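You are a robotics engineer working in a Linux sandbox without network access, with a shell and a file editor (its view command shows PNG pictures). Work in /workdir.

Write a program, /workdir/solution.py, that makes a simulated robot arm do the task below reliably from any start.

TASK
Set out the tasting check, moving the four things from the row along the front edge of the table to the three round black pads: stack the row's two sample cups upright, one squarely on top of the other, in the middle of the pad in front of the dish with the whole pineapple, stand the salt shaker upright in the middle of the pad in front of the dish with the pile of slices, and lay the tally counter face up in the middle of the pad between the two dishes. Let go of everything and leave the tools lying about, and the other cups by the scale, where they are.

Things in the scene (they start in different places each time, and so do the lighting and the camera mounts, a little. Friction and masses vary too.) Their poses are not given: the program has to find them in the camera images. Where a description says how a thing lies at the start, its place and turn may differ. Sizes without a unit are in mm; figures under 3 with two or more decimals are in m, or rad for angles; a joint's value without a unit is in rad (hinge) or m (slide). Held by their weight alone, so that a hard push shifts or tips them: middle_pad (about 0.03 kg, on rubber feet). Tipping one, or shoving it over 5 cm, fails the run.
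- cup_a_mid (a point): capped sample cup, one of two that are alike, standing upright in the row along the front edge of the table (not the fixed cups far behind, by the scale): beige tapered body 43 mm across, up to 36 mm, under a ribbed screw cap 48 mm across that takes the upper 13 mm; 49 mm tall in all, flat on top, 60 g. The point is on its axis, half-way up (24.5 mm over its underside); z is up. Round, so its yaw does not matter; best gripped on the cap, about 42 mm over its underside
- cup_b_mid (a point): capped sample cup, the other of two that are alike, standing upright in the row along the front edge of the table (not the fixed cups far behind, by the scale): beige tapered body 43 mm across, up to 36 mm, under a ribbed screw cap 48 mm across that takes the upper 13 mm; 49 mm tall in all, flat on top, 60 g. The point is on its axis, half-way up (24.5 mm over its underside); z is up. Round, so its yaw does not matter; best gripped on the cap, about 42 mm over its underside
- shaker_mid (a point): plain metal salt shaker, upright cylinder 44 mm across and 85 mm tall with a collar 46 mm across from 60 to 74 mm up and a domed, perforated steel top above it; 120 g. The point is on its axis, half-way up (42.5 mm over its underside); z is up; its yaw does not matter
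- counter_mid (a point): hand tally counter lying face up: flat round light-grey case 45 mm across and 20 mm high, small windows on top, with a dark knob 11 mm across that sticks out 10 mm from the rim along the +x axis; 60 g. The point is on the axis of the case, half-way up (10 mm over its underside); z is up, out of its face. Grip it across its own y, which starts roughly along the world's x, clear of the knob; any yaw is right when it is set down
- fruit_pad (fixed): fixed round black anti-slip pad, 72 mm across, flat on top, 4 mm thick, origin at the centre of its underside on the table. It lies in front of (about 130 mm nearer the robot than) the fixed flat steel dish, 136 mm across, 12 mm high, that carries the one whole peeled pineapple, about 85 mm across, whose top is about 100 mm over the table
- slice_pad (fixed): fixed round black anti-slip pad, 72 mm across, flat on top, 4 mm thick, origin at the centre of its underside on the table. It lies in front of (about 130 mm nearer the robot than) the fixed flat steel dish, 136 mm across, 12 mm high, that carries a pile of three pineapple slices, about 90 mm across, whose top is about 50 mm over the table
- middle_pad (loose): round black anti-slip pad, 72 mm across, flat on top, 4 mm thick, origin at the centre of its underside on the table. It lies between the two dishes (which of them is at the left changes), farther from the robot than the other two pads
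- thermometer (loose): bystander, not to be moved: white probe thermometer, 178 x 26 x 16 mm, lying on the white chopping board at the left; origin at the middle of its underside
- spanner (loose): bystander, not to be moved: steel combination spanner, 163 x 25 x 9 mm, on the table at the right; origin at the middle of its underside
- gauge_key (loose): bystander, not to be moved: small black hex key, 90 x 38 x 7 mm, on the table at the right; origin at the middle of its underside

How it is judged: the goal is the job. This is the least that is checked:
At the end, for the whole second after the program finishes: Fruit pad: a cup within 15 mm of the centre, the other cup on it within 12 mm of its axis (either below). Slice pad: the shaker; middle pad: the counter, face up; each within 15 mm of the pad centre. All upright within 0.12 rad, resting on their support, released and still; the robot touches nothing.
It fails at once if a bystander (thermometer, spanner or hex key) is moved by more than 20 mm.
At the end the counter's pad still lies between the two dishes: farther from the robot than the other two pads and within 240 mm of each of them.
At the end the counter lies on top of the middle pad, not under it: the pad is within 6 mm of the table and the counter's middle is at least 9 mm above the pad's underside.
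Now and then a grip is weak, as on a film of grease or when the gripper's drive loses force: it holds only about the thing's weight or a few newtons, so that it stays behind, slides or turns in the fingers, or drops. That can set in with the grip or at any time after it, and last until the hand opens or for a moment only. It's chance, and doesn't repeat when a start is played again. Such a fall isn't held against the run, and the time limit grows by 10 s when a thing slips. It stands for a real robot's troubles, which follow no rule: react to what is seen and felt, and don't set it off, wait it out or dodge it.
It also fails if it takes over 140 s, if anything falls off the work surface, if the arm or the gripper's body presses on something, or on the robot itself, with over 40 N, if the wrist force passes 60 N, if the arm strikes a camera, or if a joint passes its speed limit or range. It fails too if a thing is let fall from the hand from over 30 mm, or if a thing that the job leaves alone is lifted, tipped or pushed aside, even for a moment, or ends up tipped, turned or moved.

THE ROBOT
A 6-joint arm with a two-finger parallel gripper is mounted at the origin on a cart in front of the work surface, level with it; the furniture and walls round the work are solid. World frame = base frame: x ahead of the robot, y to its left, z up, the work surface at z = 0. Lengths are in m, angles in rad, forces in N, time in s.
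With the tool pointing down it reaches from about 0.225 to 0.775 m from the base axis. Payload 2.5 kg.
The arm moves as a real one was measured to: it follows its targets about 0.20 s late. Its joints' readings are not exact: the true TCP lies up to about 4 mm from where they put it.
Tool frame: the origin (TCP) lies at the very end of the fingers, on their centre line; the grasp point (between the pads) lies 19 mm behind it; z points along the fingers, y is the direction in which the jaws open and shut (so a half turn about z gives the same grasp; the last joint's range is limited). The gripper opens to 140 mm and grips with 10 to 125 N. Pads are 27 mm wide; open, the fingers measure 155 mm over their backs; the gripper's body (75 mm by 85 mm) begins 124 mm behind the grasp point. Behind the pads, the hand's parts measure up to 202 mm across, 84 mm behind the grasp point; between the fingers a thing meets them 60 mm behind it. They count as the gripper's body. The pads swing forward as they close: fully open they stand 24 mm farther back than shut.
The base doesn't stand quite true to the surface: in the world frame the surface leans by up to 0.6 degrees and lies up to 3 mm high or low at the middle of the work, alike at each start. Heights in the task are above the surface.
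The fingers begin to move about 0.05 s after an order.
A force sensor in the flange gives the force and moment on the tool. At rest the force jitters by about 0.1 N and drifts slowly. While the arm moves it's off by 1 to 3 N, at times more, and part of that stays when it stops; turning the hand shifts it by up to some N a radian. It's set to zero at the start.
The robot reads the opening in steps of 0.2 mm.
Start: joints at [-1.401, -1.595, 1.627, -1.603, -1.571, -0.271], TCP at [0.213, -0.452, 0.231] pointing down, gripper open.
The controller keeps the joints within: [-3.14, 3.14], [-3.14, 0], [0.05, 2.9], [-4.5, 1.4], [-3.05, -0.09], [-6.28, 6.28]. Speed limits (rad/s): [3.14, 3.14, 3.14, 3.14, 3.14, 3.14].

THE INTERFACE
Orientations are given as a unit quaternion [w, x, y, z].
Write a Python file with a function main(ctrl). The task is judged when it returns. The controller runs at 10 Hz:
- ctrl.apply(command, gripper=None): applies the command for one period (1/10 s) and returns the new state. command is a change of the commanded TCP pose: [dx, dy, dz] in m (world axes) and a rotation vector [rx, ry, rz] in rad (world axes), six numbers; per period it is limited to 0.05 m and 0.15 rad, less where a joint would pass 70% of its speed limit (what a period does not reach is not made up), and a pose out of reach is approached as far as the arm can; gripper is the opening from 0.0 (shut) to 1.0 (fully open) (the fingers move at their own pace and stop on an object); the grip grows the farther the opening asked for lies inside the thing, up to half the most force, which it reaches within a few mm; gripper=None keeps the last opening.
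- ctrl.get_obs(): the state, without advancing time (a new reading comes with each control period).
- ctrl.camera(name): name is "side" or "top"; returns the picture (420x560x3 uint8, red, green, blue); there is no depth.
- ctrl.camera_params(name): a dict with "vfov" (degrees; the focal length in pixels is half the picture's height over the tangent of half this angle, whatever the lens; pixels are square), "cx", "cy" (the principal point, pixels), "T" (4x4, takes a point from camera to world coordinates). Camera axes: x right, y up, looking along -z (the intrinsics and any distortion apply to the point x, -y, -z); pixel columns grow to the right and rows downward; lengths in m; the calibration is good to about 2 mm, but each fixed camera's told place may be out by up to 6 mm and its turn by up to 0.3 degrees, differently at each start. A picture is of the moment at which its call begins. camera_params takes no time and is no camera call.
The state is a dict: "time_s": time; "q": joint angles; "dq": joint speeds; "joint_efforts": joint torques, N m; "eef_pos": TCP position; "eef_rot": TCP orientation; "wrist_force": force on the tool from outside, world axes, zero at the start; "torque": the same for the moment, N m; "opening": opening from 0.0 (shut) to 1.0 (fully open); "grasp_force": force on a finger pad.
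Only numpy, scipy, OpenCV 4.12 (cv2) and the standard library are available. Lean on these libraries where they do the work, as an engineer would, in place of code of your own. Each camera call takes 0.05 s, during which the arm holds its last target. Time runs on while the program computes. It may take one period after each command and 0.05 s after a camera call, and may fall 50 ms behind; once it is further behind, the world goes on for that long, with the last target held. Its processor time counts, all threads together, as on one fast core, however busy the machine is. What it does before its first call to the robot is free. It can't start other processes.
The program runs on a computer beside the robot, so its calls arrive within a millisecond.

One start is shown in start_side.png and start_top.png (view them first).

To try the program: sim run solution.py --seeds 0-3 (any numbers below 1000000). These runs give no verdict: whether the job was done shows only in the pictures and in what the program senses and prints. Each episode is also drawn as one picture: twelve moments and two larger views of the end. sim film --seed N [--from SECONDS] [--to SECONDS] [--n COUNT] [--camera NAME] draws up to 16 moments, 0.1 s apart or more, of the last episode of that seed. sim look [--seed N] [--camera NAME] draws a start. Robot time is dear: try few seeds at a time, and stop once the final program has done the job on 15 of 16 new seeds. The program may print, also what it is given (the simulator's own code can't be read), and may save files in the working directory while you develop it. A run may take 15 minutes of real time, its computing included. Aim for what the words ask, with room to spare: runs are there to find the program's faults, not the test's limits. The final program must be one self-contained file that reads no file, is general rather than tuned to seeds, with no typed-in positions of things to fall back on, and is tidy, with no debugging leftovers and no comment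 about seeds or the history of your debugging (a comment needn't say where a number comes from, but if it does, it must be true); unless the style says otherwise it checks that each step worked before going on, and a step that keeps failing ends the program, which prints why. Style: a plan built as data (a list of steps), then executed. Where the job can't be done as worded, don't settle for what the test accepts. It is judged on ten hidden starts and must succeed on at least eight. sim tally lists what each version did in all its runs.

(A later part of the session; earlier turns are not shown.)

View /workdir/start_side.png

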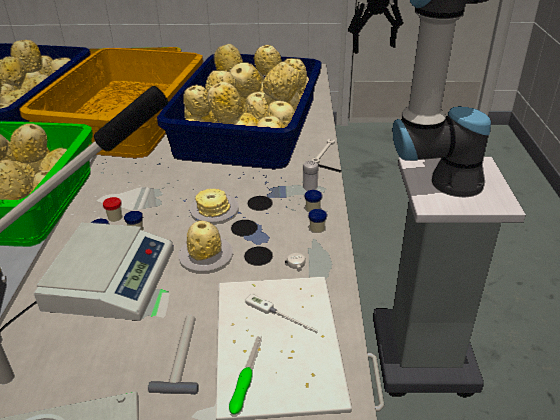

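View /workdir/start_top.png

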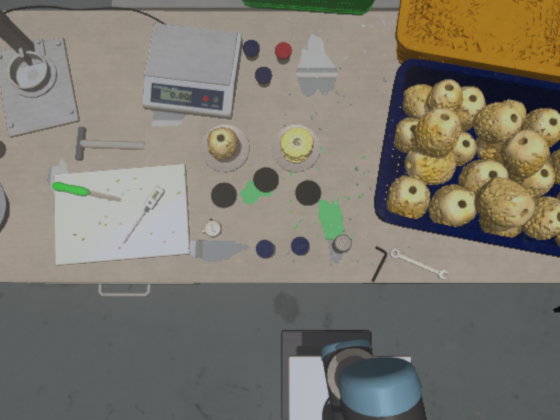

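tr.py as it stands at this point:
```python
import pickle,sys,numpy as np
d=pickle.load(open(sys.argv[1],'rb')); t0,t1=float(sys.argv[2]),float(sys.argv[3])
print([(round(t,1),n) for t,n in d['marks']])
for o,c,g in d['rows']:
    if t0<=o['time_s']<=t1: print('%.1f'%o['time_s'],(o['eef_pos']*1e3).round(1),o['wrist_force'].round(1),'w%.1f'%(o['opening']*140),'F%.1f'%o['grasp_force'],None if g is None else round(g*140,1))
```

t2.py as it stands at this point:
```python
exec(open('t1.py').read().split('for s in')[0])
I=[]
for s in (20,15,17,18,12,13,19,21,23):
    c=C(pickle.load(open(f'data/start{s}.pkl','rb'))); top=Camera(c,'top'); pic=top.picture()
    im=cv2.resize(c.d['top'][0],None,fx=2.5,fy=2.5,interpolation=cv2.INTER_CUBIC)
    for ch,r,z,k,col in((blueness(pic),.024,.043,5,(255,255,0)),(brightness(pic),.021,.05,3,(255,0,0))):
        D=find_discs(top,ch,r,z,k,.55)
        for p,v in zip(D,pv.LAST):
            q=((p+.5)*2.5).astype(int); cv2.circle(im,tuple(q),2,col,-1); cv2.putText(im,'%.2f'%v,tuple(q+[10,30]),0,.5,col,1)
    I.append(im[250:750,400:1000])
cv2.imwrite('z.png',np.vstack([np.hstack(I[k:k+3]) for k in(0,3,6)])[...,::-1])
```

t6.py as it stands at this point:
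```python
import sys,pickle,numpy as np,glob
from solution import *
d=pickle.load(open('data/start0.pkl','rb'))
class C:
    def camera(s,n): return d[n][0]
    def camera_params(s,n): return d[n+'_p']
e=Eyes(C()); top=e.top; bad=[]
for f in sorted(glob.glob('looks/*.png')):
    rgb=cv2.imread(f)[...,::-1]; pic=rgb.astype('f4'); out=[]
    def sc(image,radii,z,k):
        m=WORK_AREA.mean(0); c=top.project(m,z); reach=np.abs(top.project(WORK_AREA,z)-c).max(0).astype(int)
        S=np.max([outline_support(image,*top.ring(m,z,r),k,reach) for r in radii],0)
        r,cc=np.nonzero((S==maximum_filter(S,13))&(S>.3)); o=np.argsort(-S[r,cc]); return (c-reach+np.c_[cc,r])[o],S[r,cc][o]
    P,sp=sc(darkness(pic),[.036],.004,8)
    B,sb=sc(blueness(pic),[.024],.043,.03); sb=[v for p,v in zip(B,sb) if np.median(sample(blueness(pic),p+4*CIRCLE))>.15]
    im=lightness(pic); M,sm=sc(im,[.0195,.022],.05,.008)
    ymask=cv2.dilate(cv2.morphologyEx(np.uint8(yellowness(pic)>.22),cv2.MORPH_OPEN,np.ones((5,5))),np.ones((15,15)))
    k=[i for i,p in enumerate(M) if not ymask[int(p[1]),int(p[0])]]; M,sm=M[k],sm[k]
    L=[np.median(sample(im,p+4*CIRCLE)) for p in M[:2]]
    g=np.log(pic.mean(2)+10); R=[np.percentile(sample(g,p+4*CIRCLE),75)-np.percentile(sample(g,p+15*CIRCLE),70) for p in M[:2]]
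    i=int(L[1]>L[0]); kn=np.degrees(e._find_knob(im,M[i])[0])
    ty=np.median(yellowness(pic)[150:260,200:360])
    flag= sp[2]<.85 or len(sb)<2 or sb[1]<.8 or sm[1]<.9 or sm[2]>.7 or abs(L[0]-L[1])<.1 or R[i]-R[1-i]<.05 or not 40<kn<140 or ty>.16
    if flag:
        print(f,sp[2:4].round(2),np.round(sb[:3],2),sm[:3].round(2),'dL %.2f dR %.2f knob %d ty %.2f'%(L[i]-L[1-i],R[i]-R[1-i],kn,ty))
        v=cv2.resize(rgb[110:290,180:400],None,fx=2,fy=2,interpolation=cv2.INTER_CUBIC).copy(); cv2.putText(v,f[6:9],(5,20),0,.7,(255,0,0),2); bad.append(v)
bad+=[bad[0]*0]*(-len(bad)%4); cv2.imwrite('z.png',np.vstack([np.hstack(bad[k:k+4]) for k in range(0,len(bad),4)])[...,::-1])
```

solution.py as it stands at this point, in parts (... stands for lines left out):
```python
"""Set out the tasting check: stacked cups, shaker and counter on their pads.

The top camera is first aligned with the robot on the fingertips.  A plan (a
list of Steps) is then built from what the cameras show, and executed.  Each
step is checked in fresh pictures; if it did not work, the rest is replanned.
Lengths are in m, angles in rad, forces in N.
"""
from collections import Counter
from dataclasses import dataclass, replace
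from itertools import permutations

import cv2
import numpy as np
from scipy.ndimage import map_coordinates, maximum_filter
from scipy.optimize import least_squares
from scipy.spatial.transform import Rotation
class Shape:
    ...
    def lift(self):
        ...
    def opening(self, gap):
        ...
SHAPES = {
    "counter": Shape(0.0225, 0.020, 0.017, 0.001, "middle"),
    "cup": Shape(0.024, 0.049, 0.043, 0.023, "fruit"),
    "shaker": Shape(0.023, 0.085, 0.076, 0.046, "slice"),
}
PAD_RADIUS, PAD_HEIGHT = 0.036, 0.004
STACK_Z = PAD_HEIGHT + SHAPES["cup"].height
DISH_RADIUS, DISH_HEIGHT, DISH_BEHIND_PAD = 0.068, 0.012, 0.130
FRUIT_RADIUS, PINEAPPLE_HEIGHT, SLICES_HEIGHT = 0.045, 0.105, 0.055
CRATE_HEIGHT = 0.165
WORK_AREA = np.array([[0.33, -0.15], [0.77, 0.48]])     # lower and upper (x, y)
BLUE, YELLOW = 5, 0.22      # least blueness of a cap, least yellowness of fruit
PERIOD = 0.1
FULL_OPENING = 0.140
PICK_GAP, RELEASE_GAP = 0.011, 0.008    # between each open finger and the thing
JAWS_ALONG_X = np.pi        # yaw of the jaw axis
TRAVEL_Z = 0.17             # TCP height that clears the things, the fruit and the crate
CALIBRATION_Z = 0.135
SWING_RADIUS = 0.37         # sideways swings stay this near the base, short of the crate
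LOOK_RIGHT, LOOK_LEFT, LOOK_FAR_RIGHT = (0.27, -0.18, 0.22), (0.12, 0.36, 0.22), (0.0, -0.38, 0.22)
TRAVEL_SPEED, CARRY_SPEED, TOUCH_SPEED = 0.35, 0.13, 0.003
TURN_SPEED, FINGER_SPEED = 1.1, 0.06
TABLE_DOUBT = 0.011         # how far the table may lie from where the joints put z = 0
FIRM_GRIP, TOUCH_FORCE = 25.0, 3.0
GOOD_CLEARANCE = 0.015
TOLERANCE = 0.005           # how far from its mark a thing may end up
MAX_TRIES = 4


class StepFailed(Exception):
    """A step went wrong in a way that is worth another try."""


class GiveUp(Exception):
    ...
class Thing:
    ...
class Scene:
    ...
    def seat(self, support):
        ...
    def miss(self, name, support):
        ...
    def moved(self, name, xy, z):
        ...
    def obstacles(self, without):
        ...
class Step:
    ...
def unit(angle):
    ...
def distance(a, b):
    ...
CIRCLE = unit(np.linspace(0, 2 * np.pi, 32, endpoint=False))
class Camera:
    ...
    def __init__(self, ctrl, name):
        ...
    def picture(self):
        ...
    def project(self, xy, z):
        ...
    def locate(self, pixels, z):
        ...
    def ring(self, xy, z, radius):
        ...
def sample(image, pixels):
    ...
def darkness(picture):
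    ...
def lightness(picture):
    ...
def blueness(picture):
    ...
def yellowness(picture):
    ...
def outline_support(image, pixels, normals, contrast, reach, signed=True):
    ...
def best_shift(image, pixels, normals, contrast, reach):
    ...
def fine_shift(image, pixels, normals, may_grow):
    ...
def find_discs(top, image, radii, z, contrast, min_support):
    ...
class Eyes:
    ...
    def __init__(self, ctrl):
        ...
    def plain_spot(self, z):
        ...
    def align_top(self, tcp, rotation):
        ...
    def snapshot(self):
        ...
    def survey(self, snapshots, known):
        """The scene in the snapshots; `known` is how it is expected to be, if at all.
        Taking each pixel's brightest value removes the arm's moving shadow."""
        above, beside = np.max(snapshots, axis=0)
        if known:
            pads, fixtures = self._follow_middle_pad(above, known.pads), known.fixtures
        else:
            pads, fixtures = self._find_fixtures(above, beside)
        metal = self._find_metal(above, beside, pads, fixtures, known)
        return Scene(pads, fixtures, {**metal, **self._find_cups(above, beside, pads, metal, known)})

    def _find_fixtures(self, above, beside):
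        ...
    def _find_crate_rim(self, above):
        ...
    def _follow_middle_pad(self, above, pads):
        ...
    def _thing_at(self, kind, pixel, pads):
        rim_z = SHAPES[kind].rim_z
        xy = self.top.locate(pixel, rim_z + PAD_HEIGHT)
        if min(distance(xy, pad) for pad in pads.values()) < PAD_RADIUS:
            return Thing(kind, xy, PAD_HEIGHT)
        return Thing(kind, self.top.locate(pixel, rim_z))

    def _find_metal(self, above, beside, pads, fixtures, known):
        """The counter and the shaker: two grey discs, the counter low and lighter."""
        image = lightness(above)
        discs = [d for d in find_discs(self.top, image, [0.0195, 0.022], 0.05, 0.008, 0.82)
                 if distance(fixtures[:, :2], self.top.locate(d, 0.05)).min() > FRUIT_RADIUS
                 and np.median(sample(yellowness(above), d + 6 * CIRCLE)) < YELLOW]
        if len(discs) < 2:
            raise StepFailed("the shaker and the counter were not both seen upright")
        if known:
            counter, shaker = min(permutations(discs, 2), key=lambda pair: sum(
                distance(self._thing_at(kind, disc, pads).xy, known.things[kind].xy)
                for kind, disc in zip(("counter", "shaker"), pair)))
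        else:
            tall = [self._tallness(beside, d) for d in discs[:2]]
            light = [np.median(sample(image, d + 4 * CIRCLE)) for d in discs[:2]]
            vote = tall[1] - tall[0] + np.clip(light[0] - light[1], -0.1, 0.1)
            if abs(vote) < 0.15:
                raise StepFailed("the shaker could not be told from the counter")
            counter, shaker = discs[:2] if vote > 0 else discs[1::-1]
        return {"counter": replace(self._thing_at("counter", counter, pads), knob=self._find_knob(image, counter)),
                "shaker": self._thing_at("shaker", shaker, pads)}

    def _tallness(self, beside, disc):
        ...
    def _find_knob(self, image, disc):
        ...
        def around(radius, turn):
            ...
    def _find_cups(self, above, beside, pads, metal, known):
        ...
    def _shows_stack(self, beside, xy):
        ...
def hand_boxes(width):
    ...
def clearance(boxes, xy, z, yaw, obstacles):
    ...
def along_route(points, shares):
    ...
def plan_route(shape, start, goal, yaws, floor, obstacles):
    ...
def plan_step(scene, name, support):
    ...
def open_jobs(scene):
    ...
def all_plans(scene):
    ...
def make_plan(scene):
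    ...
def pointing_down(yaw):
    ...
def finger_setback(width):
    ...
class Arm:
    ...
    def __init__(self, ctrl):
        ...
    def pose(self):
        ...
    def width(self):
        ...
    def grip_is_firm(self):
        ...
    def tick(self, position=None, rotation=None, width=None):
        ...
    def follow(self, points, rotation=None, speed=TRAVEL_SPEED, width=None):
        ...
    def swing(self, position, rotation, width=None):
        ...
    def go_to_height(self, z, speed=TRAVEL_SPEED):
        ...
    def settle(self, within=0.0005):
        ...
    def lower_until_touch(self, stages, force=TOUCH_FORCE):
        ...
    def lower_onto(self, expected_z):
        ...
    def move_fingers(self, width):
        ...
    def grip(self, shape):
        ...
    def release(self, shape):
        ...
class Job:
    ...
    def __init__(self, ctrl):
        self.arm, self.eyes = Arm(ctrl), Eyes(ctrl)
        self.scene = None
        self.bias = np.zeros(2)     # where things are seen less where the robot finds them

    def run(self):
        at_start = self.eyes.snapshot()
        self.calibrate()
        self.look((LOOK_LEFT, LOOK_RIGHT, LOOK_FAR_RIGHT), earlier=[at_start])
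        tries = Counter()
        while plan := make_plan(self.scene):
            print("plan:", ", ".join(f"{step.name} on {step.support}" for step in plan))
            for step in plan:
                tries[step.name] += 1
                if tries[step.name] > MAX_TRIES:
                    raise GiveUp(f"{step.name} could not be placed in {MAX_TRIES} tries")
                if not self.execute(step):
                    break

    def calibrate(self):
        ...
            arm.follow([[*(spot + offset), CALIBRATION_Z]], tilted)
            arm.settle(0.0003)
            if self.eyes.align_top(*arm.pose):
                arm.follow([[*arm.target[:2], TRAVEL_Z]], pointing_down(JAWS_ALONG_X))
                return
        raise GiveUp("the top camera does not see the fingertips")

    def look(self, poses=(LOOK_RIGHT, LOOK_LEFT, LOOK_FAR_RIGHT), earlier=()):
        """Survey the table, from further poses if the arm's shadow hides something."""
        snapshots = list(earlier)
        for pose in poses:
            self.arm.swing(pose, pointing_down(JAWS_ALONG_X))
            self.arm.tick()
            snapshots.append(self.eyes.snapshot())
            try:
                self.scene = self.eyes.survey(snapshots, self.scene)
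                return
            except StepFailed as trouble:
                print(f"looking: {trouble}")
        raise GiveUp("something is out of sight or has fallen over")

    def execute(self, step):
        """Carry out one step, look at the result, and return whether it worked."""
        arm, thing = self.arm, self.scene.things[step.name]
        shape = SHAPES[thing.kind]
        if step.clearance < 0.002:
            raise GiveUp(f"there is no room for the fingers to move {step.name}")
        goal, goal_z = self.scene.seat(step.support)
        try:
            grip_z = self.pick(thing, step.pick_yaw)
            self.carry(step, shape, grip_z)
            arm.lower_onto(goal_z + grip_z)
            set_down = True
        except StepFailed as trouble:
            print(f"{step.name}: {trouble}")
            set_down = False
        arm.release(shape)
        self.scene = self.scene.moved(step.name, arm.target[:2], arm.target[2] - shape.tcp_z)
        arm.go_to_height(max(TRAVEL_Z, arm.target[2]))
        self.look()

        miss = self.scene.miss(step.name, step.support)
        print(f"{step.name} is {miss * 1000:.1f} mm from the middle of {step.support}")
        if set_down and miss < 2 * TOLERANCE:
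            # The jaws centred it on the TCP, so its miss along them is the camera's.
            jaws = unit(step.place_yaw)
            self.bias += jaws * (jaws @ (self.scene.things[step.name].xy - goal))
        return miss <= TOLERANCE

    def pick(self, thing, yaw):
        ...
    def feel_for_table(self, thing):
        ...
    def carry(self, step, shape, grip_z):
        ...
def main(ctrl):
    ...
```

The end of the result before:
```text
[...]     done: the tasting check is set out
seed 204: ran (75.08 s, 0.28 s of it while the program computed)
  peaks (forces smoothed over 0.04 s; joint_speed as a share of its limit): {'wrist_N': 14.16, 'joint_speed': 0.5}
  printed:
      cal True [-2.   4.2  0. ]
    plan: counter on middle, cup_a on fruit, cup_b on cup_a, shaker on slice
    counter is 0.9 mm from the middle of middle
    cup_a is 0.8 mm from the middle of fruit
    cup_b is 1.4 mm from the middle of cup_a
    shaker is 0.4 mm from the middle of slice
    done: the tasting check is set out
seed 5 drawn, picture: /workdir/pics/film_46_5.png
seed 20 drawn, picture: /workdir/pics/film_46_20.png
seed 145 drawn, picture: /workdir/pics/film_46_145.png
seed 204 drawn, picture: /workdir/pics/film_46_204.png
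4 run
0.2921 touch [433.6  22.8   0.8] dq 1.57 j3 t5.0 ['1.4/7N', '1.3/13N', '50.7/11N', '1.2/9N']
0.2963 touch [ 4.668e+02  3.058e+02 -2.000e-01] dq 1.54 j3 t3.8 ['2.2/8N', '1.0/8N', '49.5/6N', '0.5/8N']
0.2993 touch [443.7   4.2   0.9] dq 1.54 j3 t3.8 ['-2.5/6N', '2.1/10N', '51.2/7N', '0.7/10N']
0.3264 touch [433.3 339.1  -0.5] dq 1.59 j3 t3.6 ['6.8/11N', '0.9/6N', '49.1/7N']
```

```bash
cd /workdir; cat > rp.py <<'E'
import pickle,sys,numpy as np
from solution import *
np.set_printoptions(precision=3,suppress=True,linewidth=200)
d=pickle.load(open(sys.argv[1],'rb'))
T=[(t,p) for t,n,p in d['pics'] if n=='top'][3:]
class C:
    def camera(s,n): return T[0][1]
    def camera_params(s,n): return d['par'][n]
top=Eyes(C()).top; I=[]
for t,p in T:
    im=lightness(p.astype('f4')); v=cv2.resize(p,None,fx=2,fy=2,interpolation=cv2.INTER_CUBIC)
    for q in find_discs(top,im,[.0195,.022],.05,.008,.65):
        s=max(outline_support(im,*top.ring(top.locate(q,.05),.05,r),.008,(1,1)).max() for r in(.0195,.022))
        c=((q+.5)*2).astype(int); cv2.circle(v,tuple(c),2,(255,0,0),-1); cv2.putText(v,'%.2f'%s,tuple(c+[5,28]),0,.5,(255,0,0),1)
    v=v[220:600,360:840].copy(); cv2.putText(v,'%.1f'%t,(5,20),0,.7,(255,0,0),2); I.append(v)
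I+=[I[0]*0]*(-len(I)%4); cv2.imwrite('z.png',np.vstack([np.hstack(I[k:k+4]) for k in range(0,len(I),4)])[...,::-1])
E
python3 rp.py data/run_0.3264.pkl
```

View /workdir/z.png

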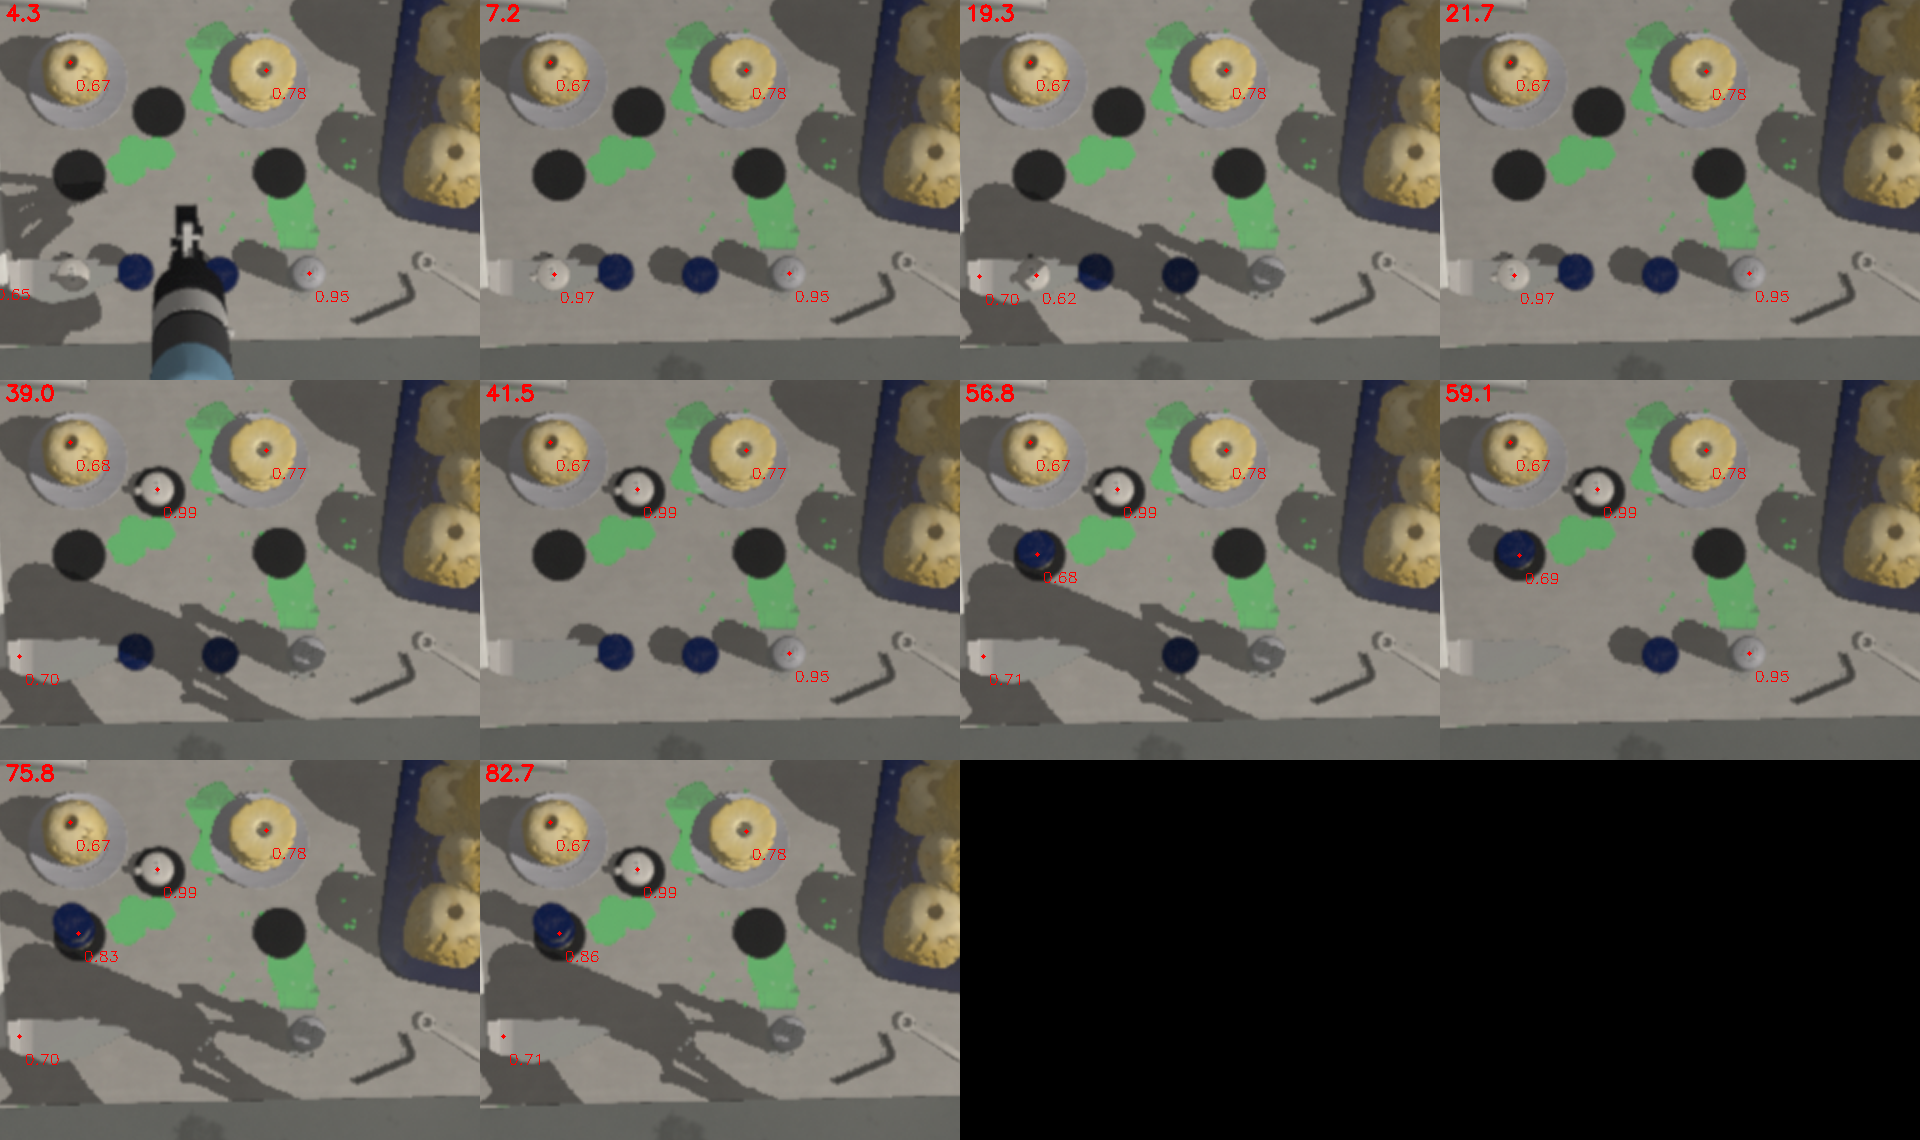

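```bash
cd /workdir; python3 - <<'E'
s=open('solution.py').read()
def rep(a,b):
    global s
    assert s.count(a)==1,a
    s=s.replace(a,b)
def between(a,b,new):
    global s
    i=s.index(a); j=s.index(b,i); s=s[:i]+new+s[j:]
rep("from collections import Counter\n","from collections import Counter, deque\n")
rep("LOOK_RIGHT, LOOK_LEFT, LOOK_FAR_RIGHT = (0.27, -0.18, 0.22), (0.12, 0.36, 0.22), (0.0, -0.38, 0.22)","LOOK_POSES = [(0.12, 0.36, 0.22), (0.27, -0.18, 0.22), (0.0, -0.38, 0.22)]     # out of the cameras' way")
rep("MAX_TRIES = 4\n","MAX_STRAY = 0.09            # how far from where it was left a thing may be found\nMAX_TRIES = 4\n")
rep('''        metal = self._find_metal(above, beside, pads, fixtures, known)
        return Scene(pads, fixtures, {**metal, **self._find_cups(above, beside, pads, metal, known)})
''','''        # What is still faint after several poses lies in a shadow that will not go away.
        min_support = 0.85 if len(snapshots) < 3 else 0.72
        things = self._find_metal(above, beside, pads, fixtures, known, min_support)
        things |= self._find_cups(above, beside, pads, things, known)
        for name, thing in things.items():
            if known and distance(thing.xy, known.things[name].xy) > MAX_STRAY:
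                raise StepFailed(f"{name} was not seen near where it was left")
        return Scene(pads, fixtures, things)
''')
between("    def _find_metal","        if len(discs) < 2:",'''    def _find_metal(self, above, beside, pads, fixtures, known, min_support):
        """The counter and the shaker: two grey discs, the counter low and lighter."""
        image = lightness(above)
        grey = np.float32((blueness(above) < 0.08 * above[..., 2]) & (yellowness(above) < YELLOW))
        discs = [d for d in find_discs(self.top, image, [0.0195, 0.022], 0.05, 0.008, min_support)
                 if sample(grey, d + 5 * CIRCLE).mean() > 0.6
                 and distance(fixtures[:, :2], self.top.locate(d, 0.05)).min() > FRUIT_RADIUS]
''')
rep("        self.scene = None\n","        self.scene = None\n        self.look_poses = deque(LOOK_POSES)\n")
rep("self.look((LOOK_LEFT, LOOK_RIGHT, LOOK_FAR_RIGHT), earlier=[at_start])","self.look(earlier=[at_start])")
rep("def look(self, poses=(LOOK_RIGHT, LOOK_LEFT, LOOK_FAR_RIGHT), earlier=()):","def look(self, earlier=()):")
rep('''        for pose in poses:
            self.arm.swing(pose, pointing_down(JAWS_ALONG_X))''','''        for _ in LOOK_POSES:
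            self.arm.swing(self.look_poses[0], pointing_down(JAWS_ALONG_X))''')
rep('''                print(f"looking: {trouble}")
''','''                print(f"looking: {trouble}")
                self.look_poses.rotate(-1)
''')
rep('''        print(f"{step.name} is {miss * 1000:.1f} mm from the middle of {step.support}")''','''        print(f"{step.name} is {miss * 1000:.1f} mm from its mark")''')
open('solution.py','w').write(s)
E
python3 tr.py data/run_0.3264.pkl 28 36.5 | awk 'NR%3==1'; python3 tr.py data/run_0.2993.pkl 14 23 | awk 'NR%3==1'
python3 - <<'E'
import pickle,numpy as np,glob
from solution import *
class C:
    def camera(s,n): return d[n][0]
    def camera_params(s,n): return d[n+'_p']
for s in range(34):
    d=pickle.load(open(f'data/start{s}.pkl','rb')); e=Eyes(C())
    try: sc=e.survey([e.snapshot()],None)
    except StepFailed as x: print(s,x)
R=[]
for f in sorted(glob.glob('looks/*.png')):
    pic=cv2.imread(f)[...,::-1].astype('f4'); im=lightness(pic)
    for q in find_discs(e.top,im,[.0195,.022],.05,.008,.88):
        y=np.median(sample(yellowness(pic),q+5*CIRCLE))
        R.append((round(float(np.median(sample(blueness(pic)/pic[...,2],q+5*CIRCLE))),3),round(float(y),3)))
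print(len(R),sorted(R)[-5:],sorted(R,key=lambda r:r[1])[-8:])
E
```

```text
[(5.2, 'look'), (7.4, 'pick'), (17.0, 'look'), (21.9, 'pick'), (30.1, 'carry'), (33.5, 'lower_onto'), (36.7, 'look'), (41.5, 'pick'), (46.6, 'carry'), (49.4, 'lower_onto'), (54.2, 'look'), (59.2, 'pick'), (64.2, 'carry'), (68.2, 'lower_onto'), (73.3, 'look'), (75.8, 'pick'), (80.2, 'look')]
28.2 [432.6 339.    0.5] [2.  0.3 0.4] w67.1 F0.0 None
28.5 [ 4.326e+02  3.390e+02 -4.000e-01] [2.  0.5 0.4] w67.1 F0.1 None
28.8 [ 4.326e+02  3.389e+02 -4.000e-01] [1.4 0.4 0.7] w67.1 F0.4 None
29.1 [432.6 338.9   2.6] [2.1 0.8 0.2] w67.1 F0.0 None
29.4 [432.6 339.    5. ] [ 1.7  0.4 -0.1] w62.1 F0.0 61.9
29.7 [432.6 339.    5.1] [ 1.6  0.4 -0.2] w46.8 F0.0 46.5
30.0 [433.  339.2   5.7] [1.5 0.3 6.4] w41.2 F62.0 31.0
30.3 [432.5 338.9   6.1] [ 1.7  0.6 -0.7] w44.6 F4.6 None
30.6 [432.6 338.9  17.5] [ 1.9  0.8 -0.9] w40.6 F64.0 None
30.9 [432.8 338.9  30.6] [ 1.8  0.2 -0.5] w40.6 F64.0 None
31.2 [443.8 333.2  33. ] [ 1.1  0.8 -0.9] w40.6 F64.0 None
31.5 [473.5 318.   33.1] [ 1.3  0.3 -0. ] w40.6 F64.0 None
31.8 [506.8 300.8  33.2] [ 1.9  0.6 -1. ] w40.6 F64.0 None
32.1 [540.3 283.4  33.1] [ 1.9  1.1 -1. ] w40.6 F64.0 None
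32.4 [573.9 266.1  33.2] [ 1.9  0.5 -0.5] w40.6 F64.0 None
32.7 [607.4 248.8  33.2] [ 1.4  0.8 -0.3] w40.6 F64.0 None
33.0 [639.3 232.2  33.1] [ 2.6  0.3 -1.1] w40.6 F64.0 None
33.3 [654.4 224.2  33. ] [ 2.5  0.5 -0.4] w40.6 F64.0 None
33.6 [655.9 223.5  33. ] [ 2.3 -0.  -0.8] w40.6 F64.0 None
33.9 [656.  223.4  30.4] [ 2.3 -0.3 -0.4] w40.6 F64.0 None
34.2 [655.9 223.4  26.9] [ 2.7  0.1 -0.4] w40.6 F64.0 None
34.5 [656.  223.4  23.3] [ 2.3  0.2 -0.6] w40.6 F64.0 None
34.8 [655.9 223.4  19.7] [ 2.5  0.2 -0.6] w40.6 F64.0 None
35.1 [656.1 223.4  16.5] [-1.  -0.5  8.6] w40.6 F64.9 None
35.4 [656.  223.5  16.5] [2.4 0.  0.1] w45.4 F0.0 45.7
35.7 [656.  223.4  16.6] [ 2.5  0.1 -0. ] w60.7 F0.0 61.0
36.0 [655.9 223.4  17. ] [ 2.4  0.1 -0.5] w61.1 F0.0 None
36.3 [656.  223.5  47.1] [ 2.9  0.9 -1.5] w61.1 F0.0 None
[(5.3, 'look'), (7.6, 'pick'), (15.8, 'carry'), (19.5, 'lower_onto'), (24.3, 'look'), (26.6, 'pick'), (31.7, 'carry'), (35.0, 'lower_onto'), (39.6, 'look'), (41.7, 'pick'), (47.0, 'carry'), (51.4, 'lower_onto'), (56.1, 'look'), (58.1, 'pick'), (63.0, 'carry'), (66.3, 'lower_onto'), (72.2, 'look')]
14.3 [443.6   4.2   1. ] [-2.4  1.1  6.1] w67.1 F2.9 None
14.6 [443.5   4.2   1.7] [-0.2  0.3  0.1] w67.1 F0.0 None
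14.9 [443.5   4.2   5.3] [-0.2  0.1  0. ] w67.1 F0.0 None
15.2 [443.6   4.1   6.5] [-0.1  0.2  0. ] w57.1 F0.0 56.8
15.5 [443.9   4.1   6.9] [-0.8  0.3  6.1] w42.8 F34.9 41.3
15.8 [444.1   4.    7.1] [-0.5  0.8  8.2] w41.2 F61.4 None
16.1 [443.4   4.2   9.7] [-0.1  0.4 -1.1] w41.2 F61.6 None
16.4 [443.6   4.1  24.4] [ 0.1  0.4 -0.5] w42.8 F31.2 None
16.7 [444.8   5.4  33.6] [ 0.1  0.1 -0.8] w44.4 F6.6 None
17.0 [459.2  19.7  34.6] [-0.4 -0.5 -0.4] w44.4 F6.6 None
17.3 [484.2  44.8  34.7] [ 0.2 -0.2 -0.9] w44.4 F6.6 None
17.6 [510.3  71.1  34.7] [ 0.5  0.1 -0.8] w44.4 F6.6 None
17.9 [536.5  97.5  34.7] [ 1.2 -0.1 -0.9] w44.4 F6.6 None
18.2 [562.7 124.   34.7] [ 1.1 -0.2 -0.9] w44.4 F6.6 None
18.5 [588.9 150.4  34.7] [ 0.4  0.1 -1. ] w44.4 F6.6 None
18.8 [615.1 176.8  34.6] [ 1.2 -0.9 -0.6] w44.4 F6.6 None
19.1 [637.1 199.3  34.5] [ 1.2 -0.3 -0.4] w44.4 F6.6 None
19.4 [643.7 206.1  34.5] [ 1.2 -0.7 -0.5] w44.4 F6.6 None
19.7 [644.2 206.6  33.9] [ 1.  -0.9 -0.6] w44.4 F6.6 None
20.0 [644.2 206.6  30.7] [ 1.2 -0.8 -0.4] w44.4 F6.6 None
20.3 [644.2 206.6  27.1] [ 1.5 -1.  -0.5] w44.4 F6.6 None
20.6 [644.2 206.6  23.5] [ 1.2 -1.1 -0.7] w44.4 F6.6 None
20.9 [644.2 206.6  19.9] [ 1.1 -0.7 -0.7] w44.4 F6.6 None
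21.2 [644.2 206.6  16.7] [ 0.8 -0.9 -0.5] w44.4 F6.6 None
21.5 [644.2 206.6  15. ] [ 1.3 -0.9 -0.7] w44.4 F6.6 None
21.8 [644.2 206.6  13.5] [ 1.4 -0.5 -0.7] w44.4 F6.6 None
22.1 [644.2 206.6  12. ] [ 0.9 -0.7  0.4] w44.4 F6.7 None
22.4 [644.2 206.6  10.6] [ 0.8 -0.8  0.8] w44.6 F6.6 None
22.7 [644.3 206.6   9.1] [ 0.6 -0.8  0.8] w44.6 F6.6 None
23.0 [644.5 206.6   8.7] [ 1.4 -0.7  1.1] w44.8 F4.5 None
20 the shaker and the counter were not both seen upright
24 the shaker and the counter were not both seen upright
295 [(0.026, -0.03), (0.026, -0.024), (0.027, -0.025), (0.028, -0.033), (0.028, -0.025)] [(-0.509, 0.301), (-0.495, 0.301), (-0.504, 0.302), (-0.504, 0.305), (-0.516, 0.306), (-0.508, 0.307), (-0.515, 0.308), (-0.573, 0.331)]
```

```bash
cd /workdir; rm data/run_*; cat solution.py devtail.py > dev.py; sim run dev.py --seeds 20 | grep -v '^      t='
cat > inj1.py <<'E'

_carry=Job.carry; _n=Counter()
def _bad(s,step,shape,gz):
    _n[step.name]+=1; b=s.bias.copy()
    if _n[step.name]==1 and step.name!='shaker': s.bias=b+(np.array([.0,.011]) if step.support in s.scene.pads else np.array([0,-.007]))
    try: _carry(s,step,shape,gz)
    finally: s.bias=b
Job.carry=_bad
E
cat > inj2.py <<'E'

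_carry=Job.carry; _n=Counter(); _tick=Arm.tick; _st={}
def _bad(s,step,shape,gz):
    _n[step.name]+=1
    if _n[step.name]==1 and step.name=='counter': _st.update(goal=s.scene.seat(step.support)[0],sh=shape)
    b=s.bias.copy()
    if _n[step.name]==1 and step.name=='shaker': s.bias=b+[0,.022]
    try: _carry(s,step,shape,gz)
    finally: s.bias=b
def _tk(s,position=None,rotation=None,width=None):
    if _st and distance(s.obs['eef_pos'][:2],_st['goal'])<.055:
        _st['k']=_st.get('k',0)+1
        width=.048 if _st['k']<3 else .031
        if _st['k']==3: _st.clear()
    _tick(s,position,rotation,width)
Job.carry=_bad; Arm.tick=_tk
E
cat solution.py inj1.py devtail.py > dev1.py; cat solution.py inj2.py devtail.py > dev2.py; sim run dev1.py --seeds 6; sim run dev2.py --seeds 9
```

```text
seed 20: ran (74.45 s, 0.25 s of it while the program computed)
  peaks (forces smoothed over 0.04 s; joint_speed as a share of its limit): {'wrist_N': 11.81, 'joint_speed': 0.51}
  printed:
      cal True [3.9 7.2 0. ]
    plan: counter on middle, cup_b on fruit, cup_a on cup_b, shaker on slice
    counter is 2.1 mm from its mark
    cup_b is 0.8 mm from its mark
    cup_a is 1.9 mm from its mark
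    shaker is 1.3 mm from its mark
    done: the tasting check is set out
seed 20 drawn, picture: /workdir/pics/film_47_20.png
1 run
seed 6: ran (129.09 s, 0.49 s of it while the program computed)
  peaks (forces smoothed over 0.04 s; joint_speed as a share of its limit): {'wrist_N': 11.62, 'joint_speed': 0.5}
  printed:
      cal True [0.9 2.4 0. ]
      t=7.4 {'counter': [-207.1, -89.9, 0], 'shaker': [-106.8, -11.8, 0], 'cup_a': [-140.9, -76.3, 0], 'cup_b': [-170.8, 123.4, 0]}
    plan: counter on middle, cup_a on fruit, cup_b on cup_a, shaker on slice
      t=25.2 {'counter': [-0.5, -9.1, 4], 'shaker': [-106.8, -11.8, 0], 'cup_a': [-140.8, -76.3, 0], 'cup_b': [-170.7, 123.4, 0]}
    counter is 9.1 mm from its mark
    plan: counter on middle, cup_a on fruit, cup_b on cup_a, shaker on slice
      t=42.1 {'counter': [0.7, -1.3, 4], 'shaker': [-106.8, -11.8, 0], 'cup_a': [-140.8, -76.3, 0], 'cup_b': [-170.8, 123.4, 0]}
    counter is 1.4 mm from its mark
      t=57.7 {'counter': [0.6, -1.3, 4], 'shaker': [-106.8, -11.8, 0], 'cup_a': [1.7, -11.5, 4], 'cup_b': [-170.8, 123.4, 0]}
    cup_a is 11.6 mm from its mark
    plan: cup_a on fruit, cup_b on cup_a, shaker on slice
      t=73.6 {'counter': [0.7, -1.3, 4], 'shaker': [-106.8, -11.8, 0], 'cup_a': [0.7, -1.1, 4], 'cup_b': [-170.8, 123.4, 0]}
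    cup_a is 1.3 mm from its mark
    cup_b: the grip is weak
      t=81.8 {'counter': [0.7, -1.3, 4], 'shaker': [-106.8, -11.8, 0], 'cup_a': [0.8, -1.0, 4], 'cup_b': [-172.0, 123.4, 0]}
    cup_b is 219.4 mm from its mark
    plan: cup_b on cup_a, shaker on slice
      t=98.0 {'counter': [0.7, -1.3, 4], 'shaker': [-106.8, -11.8, 0], 'cup_a': [0.8, -1.0, 4], 'cup_b': [1.4, 6.6, 53]}
    cup_b is 7.6 mm from its mark
    plan: cup_b on cup_a, shaker on slice
      t=112.2 {'counter': [0.7, -1.3, 4], 'shaker': [-106.8, -11.8, 0], 'cup_a': [0.8, -1.0, 4], 'cup_b': [0.9, -1.3, 53]}
    cup_b is 0.3 mm from its mark
      t=127.7 {'counter': [0.7, -1.3, 4], 'shaker': [-2.7, 0.9, 4], 'cup_a': [0.8, -1.0, 4], 'cup_b': [0.9, -1.2, 53]}
    shaker is 2.9 mm from its mark
    done: the tasting check is set out
seed 6 drawn, picture: /workdir/pics/film_48_6.png
1 run
seed 9: ran (105.64 s, 0.74 s of it while the program computed)
  peaks (forces smoothed over 0.04 s; joint_speed as a share of its limit): {'wrist_N': 13.77, 'joint_speed': 0.49}
  printed:
      cal True [-4.7 -1.2  0. ]
      t=7.1 {'counter': [-289.8, -9.6, 0], 'shaker': [-131.7, 231.1, 0], 'cup_a': [-56.1, -96.2, 0], 'cup_b': [-88.7, -252.6, 0]}
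    plan: counter on middle, cup_a on fruit, cup_b on cup_a, shaker on slice
    counter: it slipped out of the fingers
      t=23.1 {'counter': [-47.0, -25.0, 0], 'shaker': [-131.7, 231.1, 0], 'cup_a': [-56.1, -96.2, 0], 'cup_b': [-88.8, -252.6, 0]}
    counter is 53.4 mm from its mark
    plan: counter on middle, cup_a on fruit, cup_b on cup_a, shaker on slice
      t=40.2 {'counter': [0.5, -1.0, 4], 'shaker': [-131.7, 231.1, 0], 'cup_a': [-56.1, -96.2, 0], 'cup_b': [-88.7, -252.6, 0]}
    counter is 1.1 mm from its mark
      t=55.1 {'counter': [0.5, -1.0, 4], 'shaker': [-131.7, 231.1, 0], 'cup_a': [0.6, -0.2, 4], 'cup_b': [-88.8, -252.6, 0]}
    cup_a is 0.6 mm from its mark
      t=71.8 {'counter': [0.5, -1.1, 4], 'shaker': [-131.7, 231.1, 0], 'cup_a': [0.6, -0.2, 4], 'cup_b': [1.1, -0.7, 53]}
    cup_b is 0.7 mm from its mark
      t=88.5 {'counter': [0.5, -1.0, 4], 'shaker': [-1.5, -20.0, 4], 'cup_a': [0.6, -0.2, 4], 'cup_b': [1.1, -0.7, 53]}
    shaker is 20.1 mm from its mark
    plan: shaker on slice
      t=104.3 {'counter': [0.5, -1.0, 4], 'shaker': [-0.2, -0.4, 4], 'cup_a': [0.6, -0.2, 4], 'cup_b': [1.1, -0.7, 53]}
    shaker is 0.5 mm from its mark
    done: the tasting check is set out
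seed 9 drawn, picture: /workdir/pics/film_49_9.png
1 run
```

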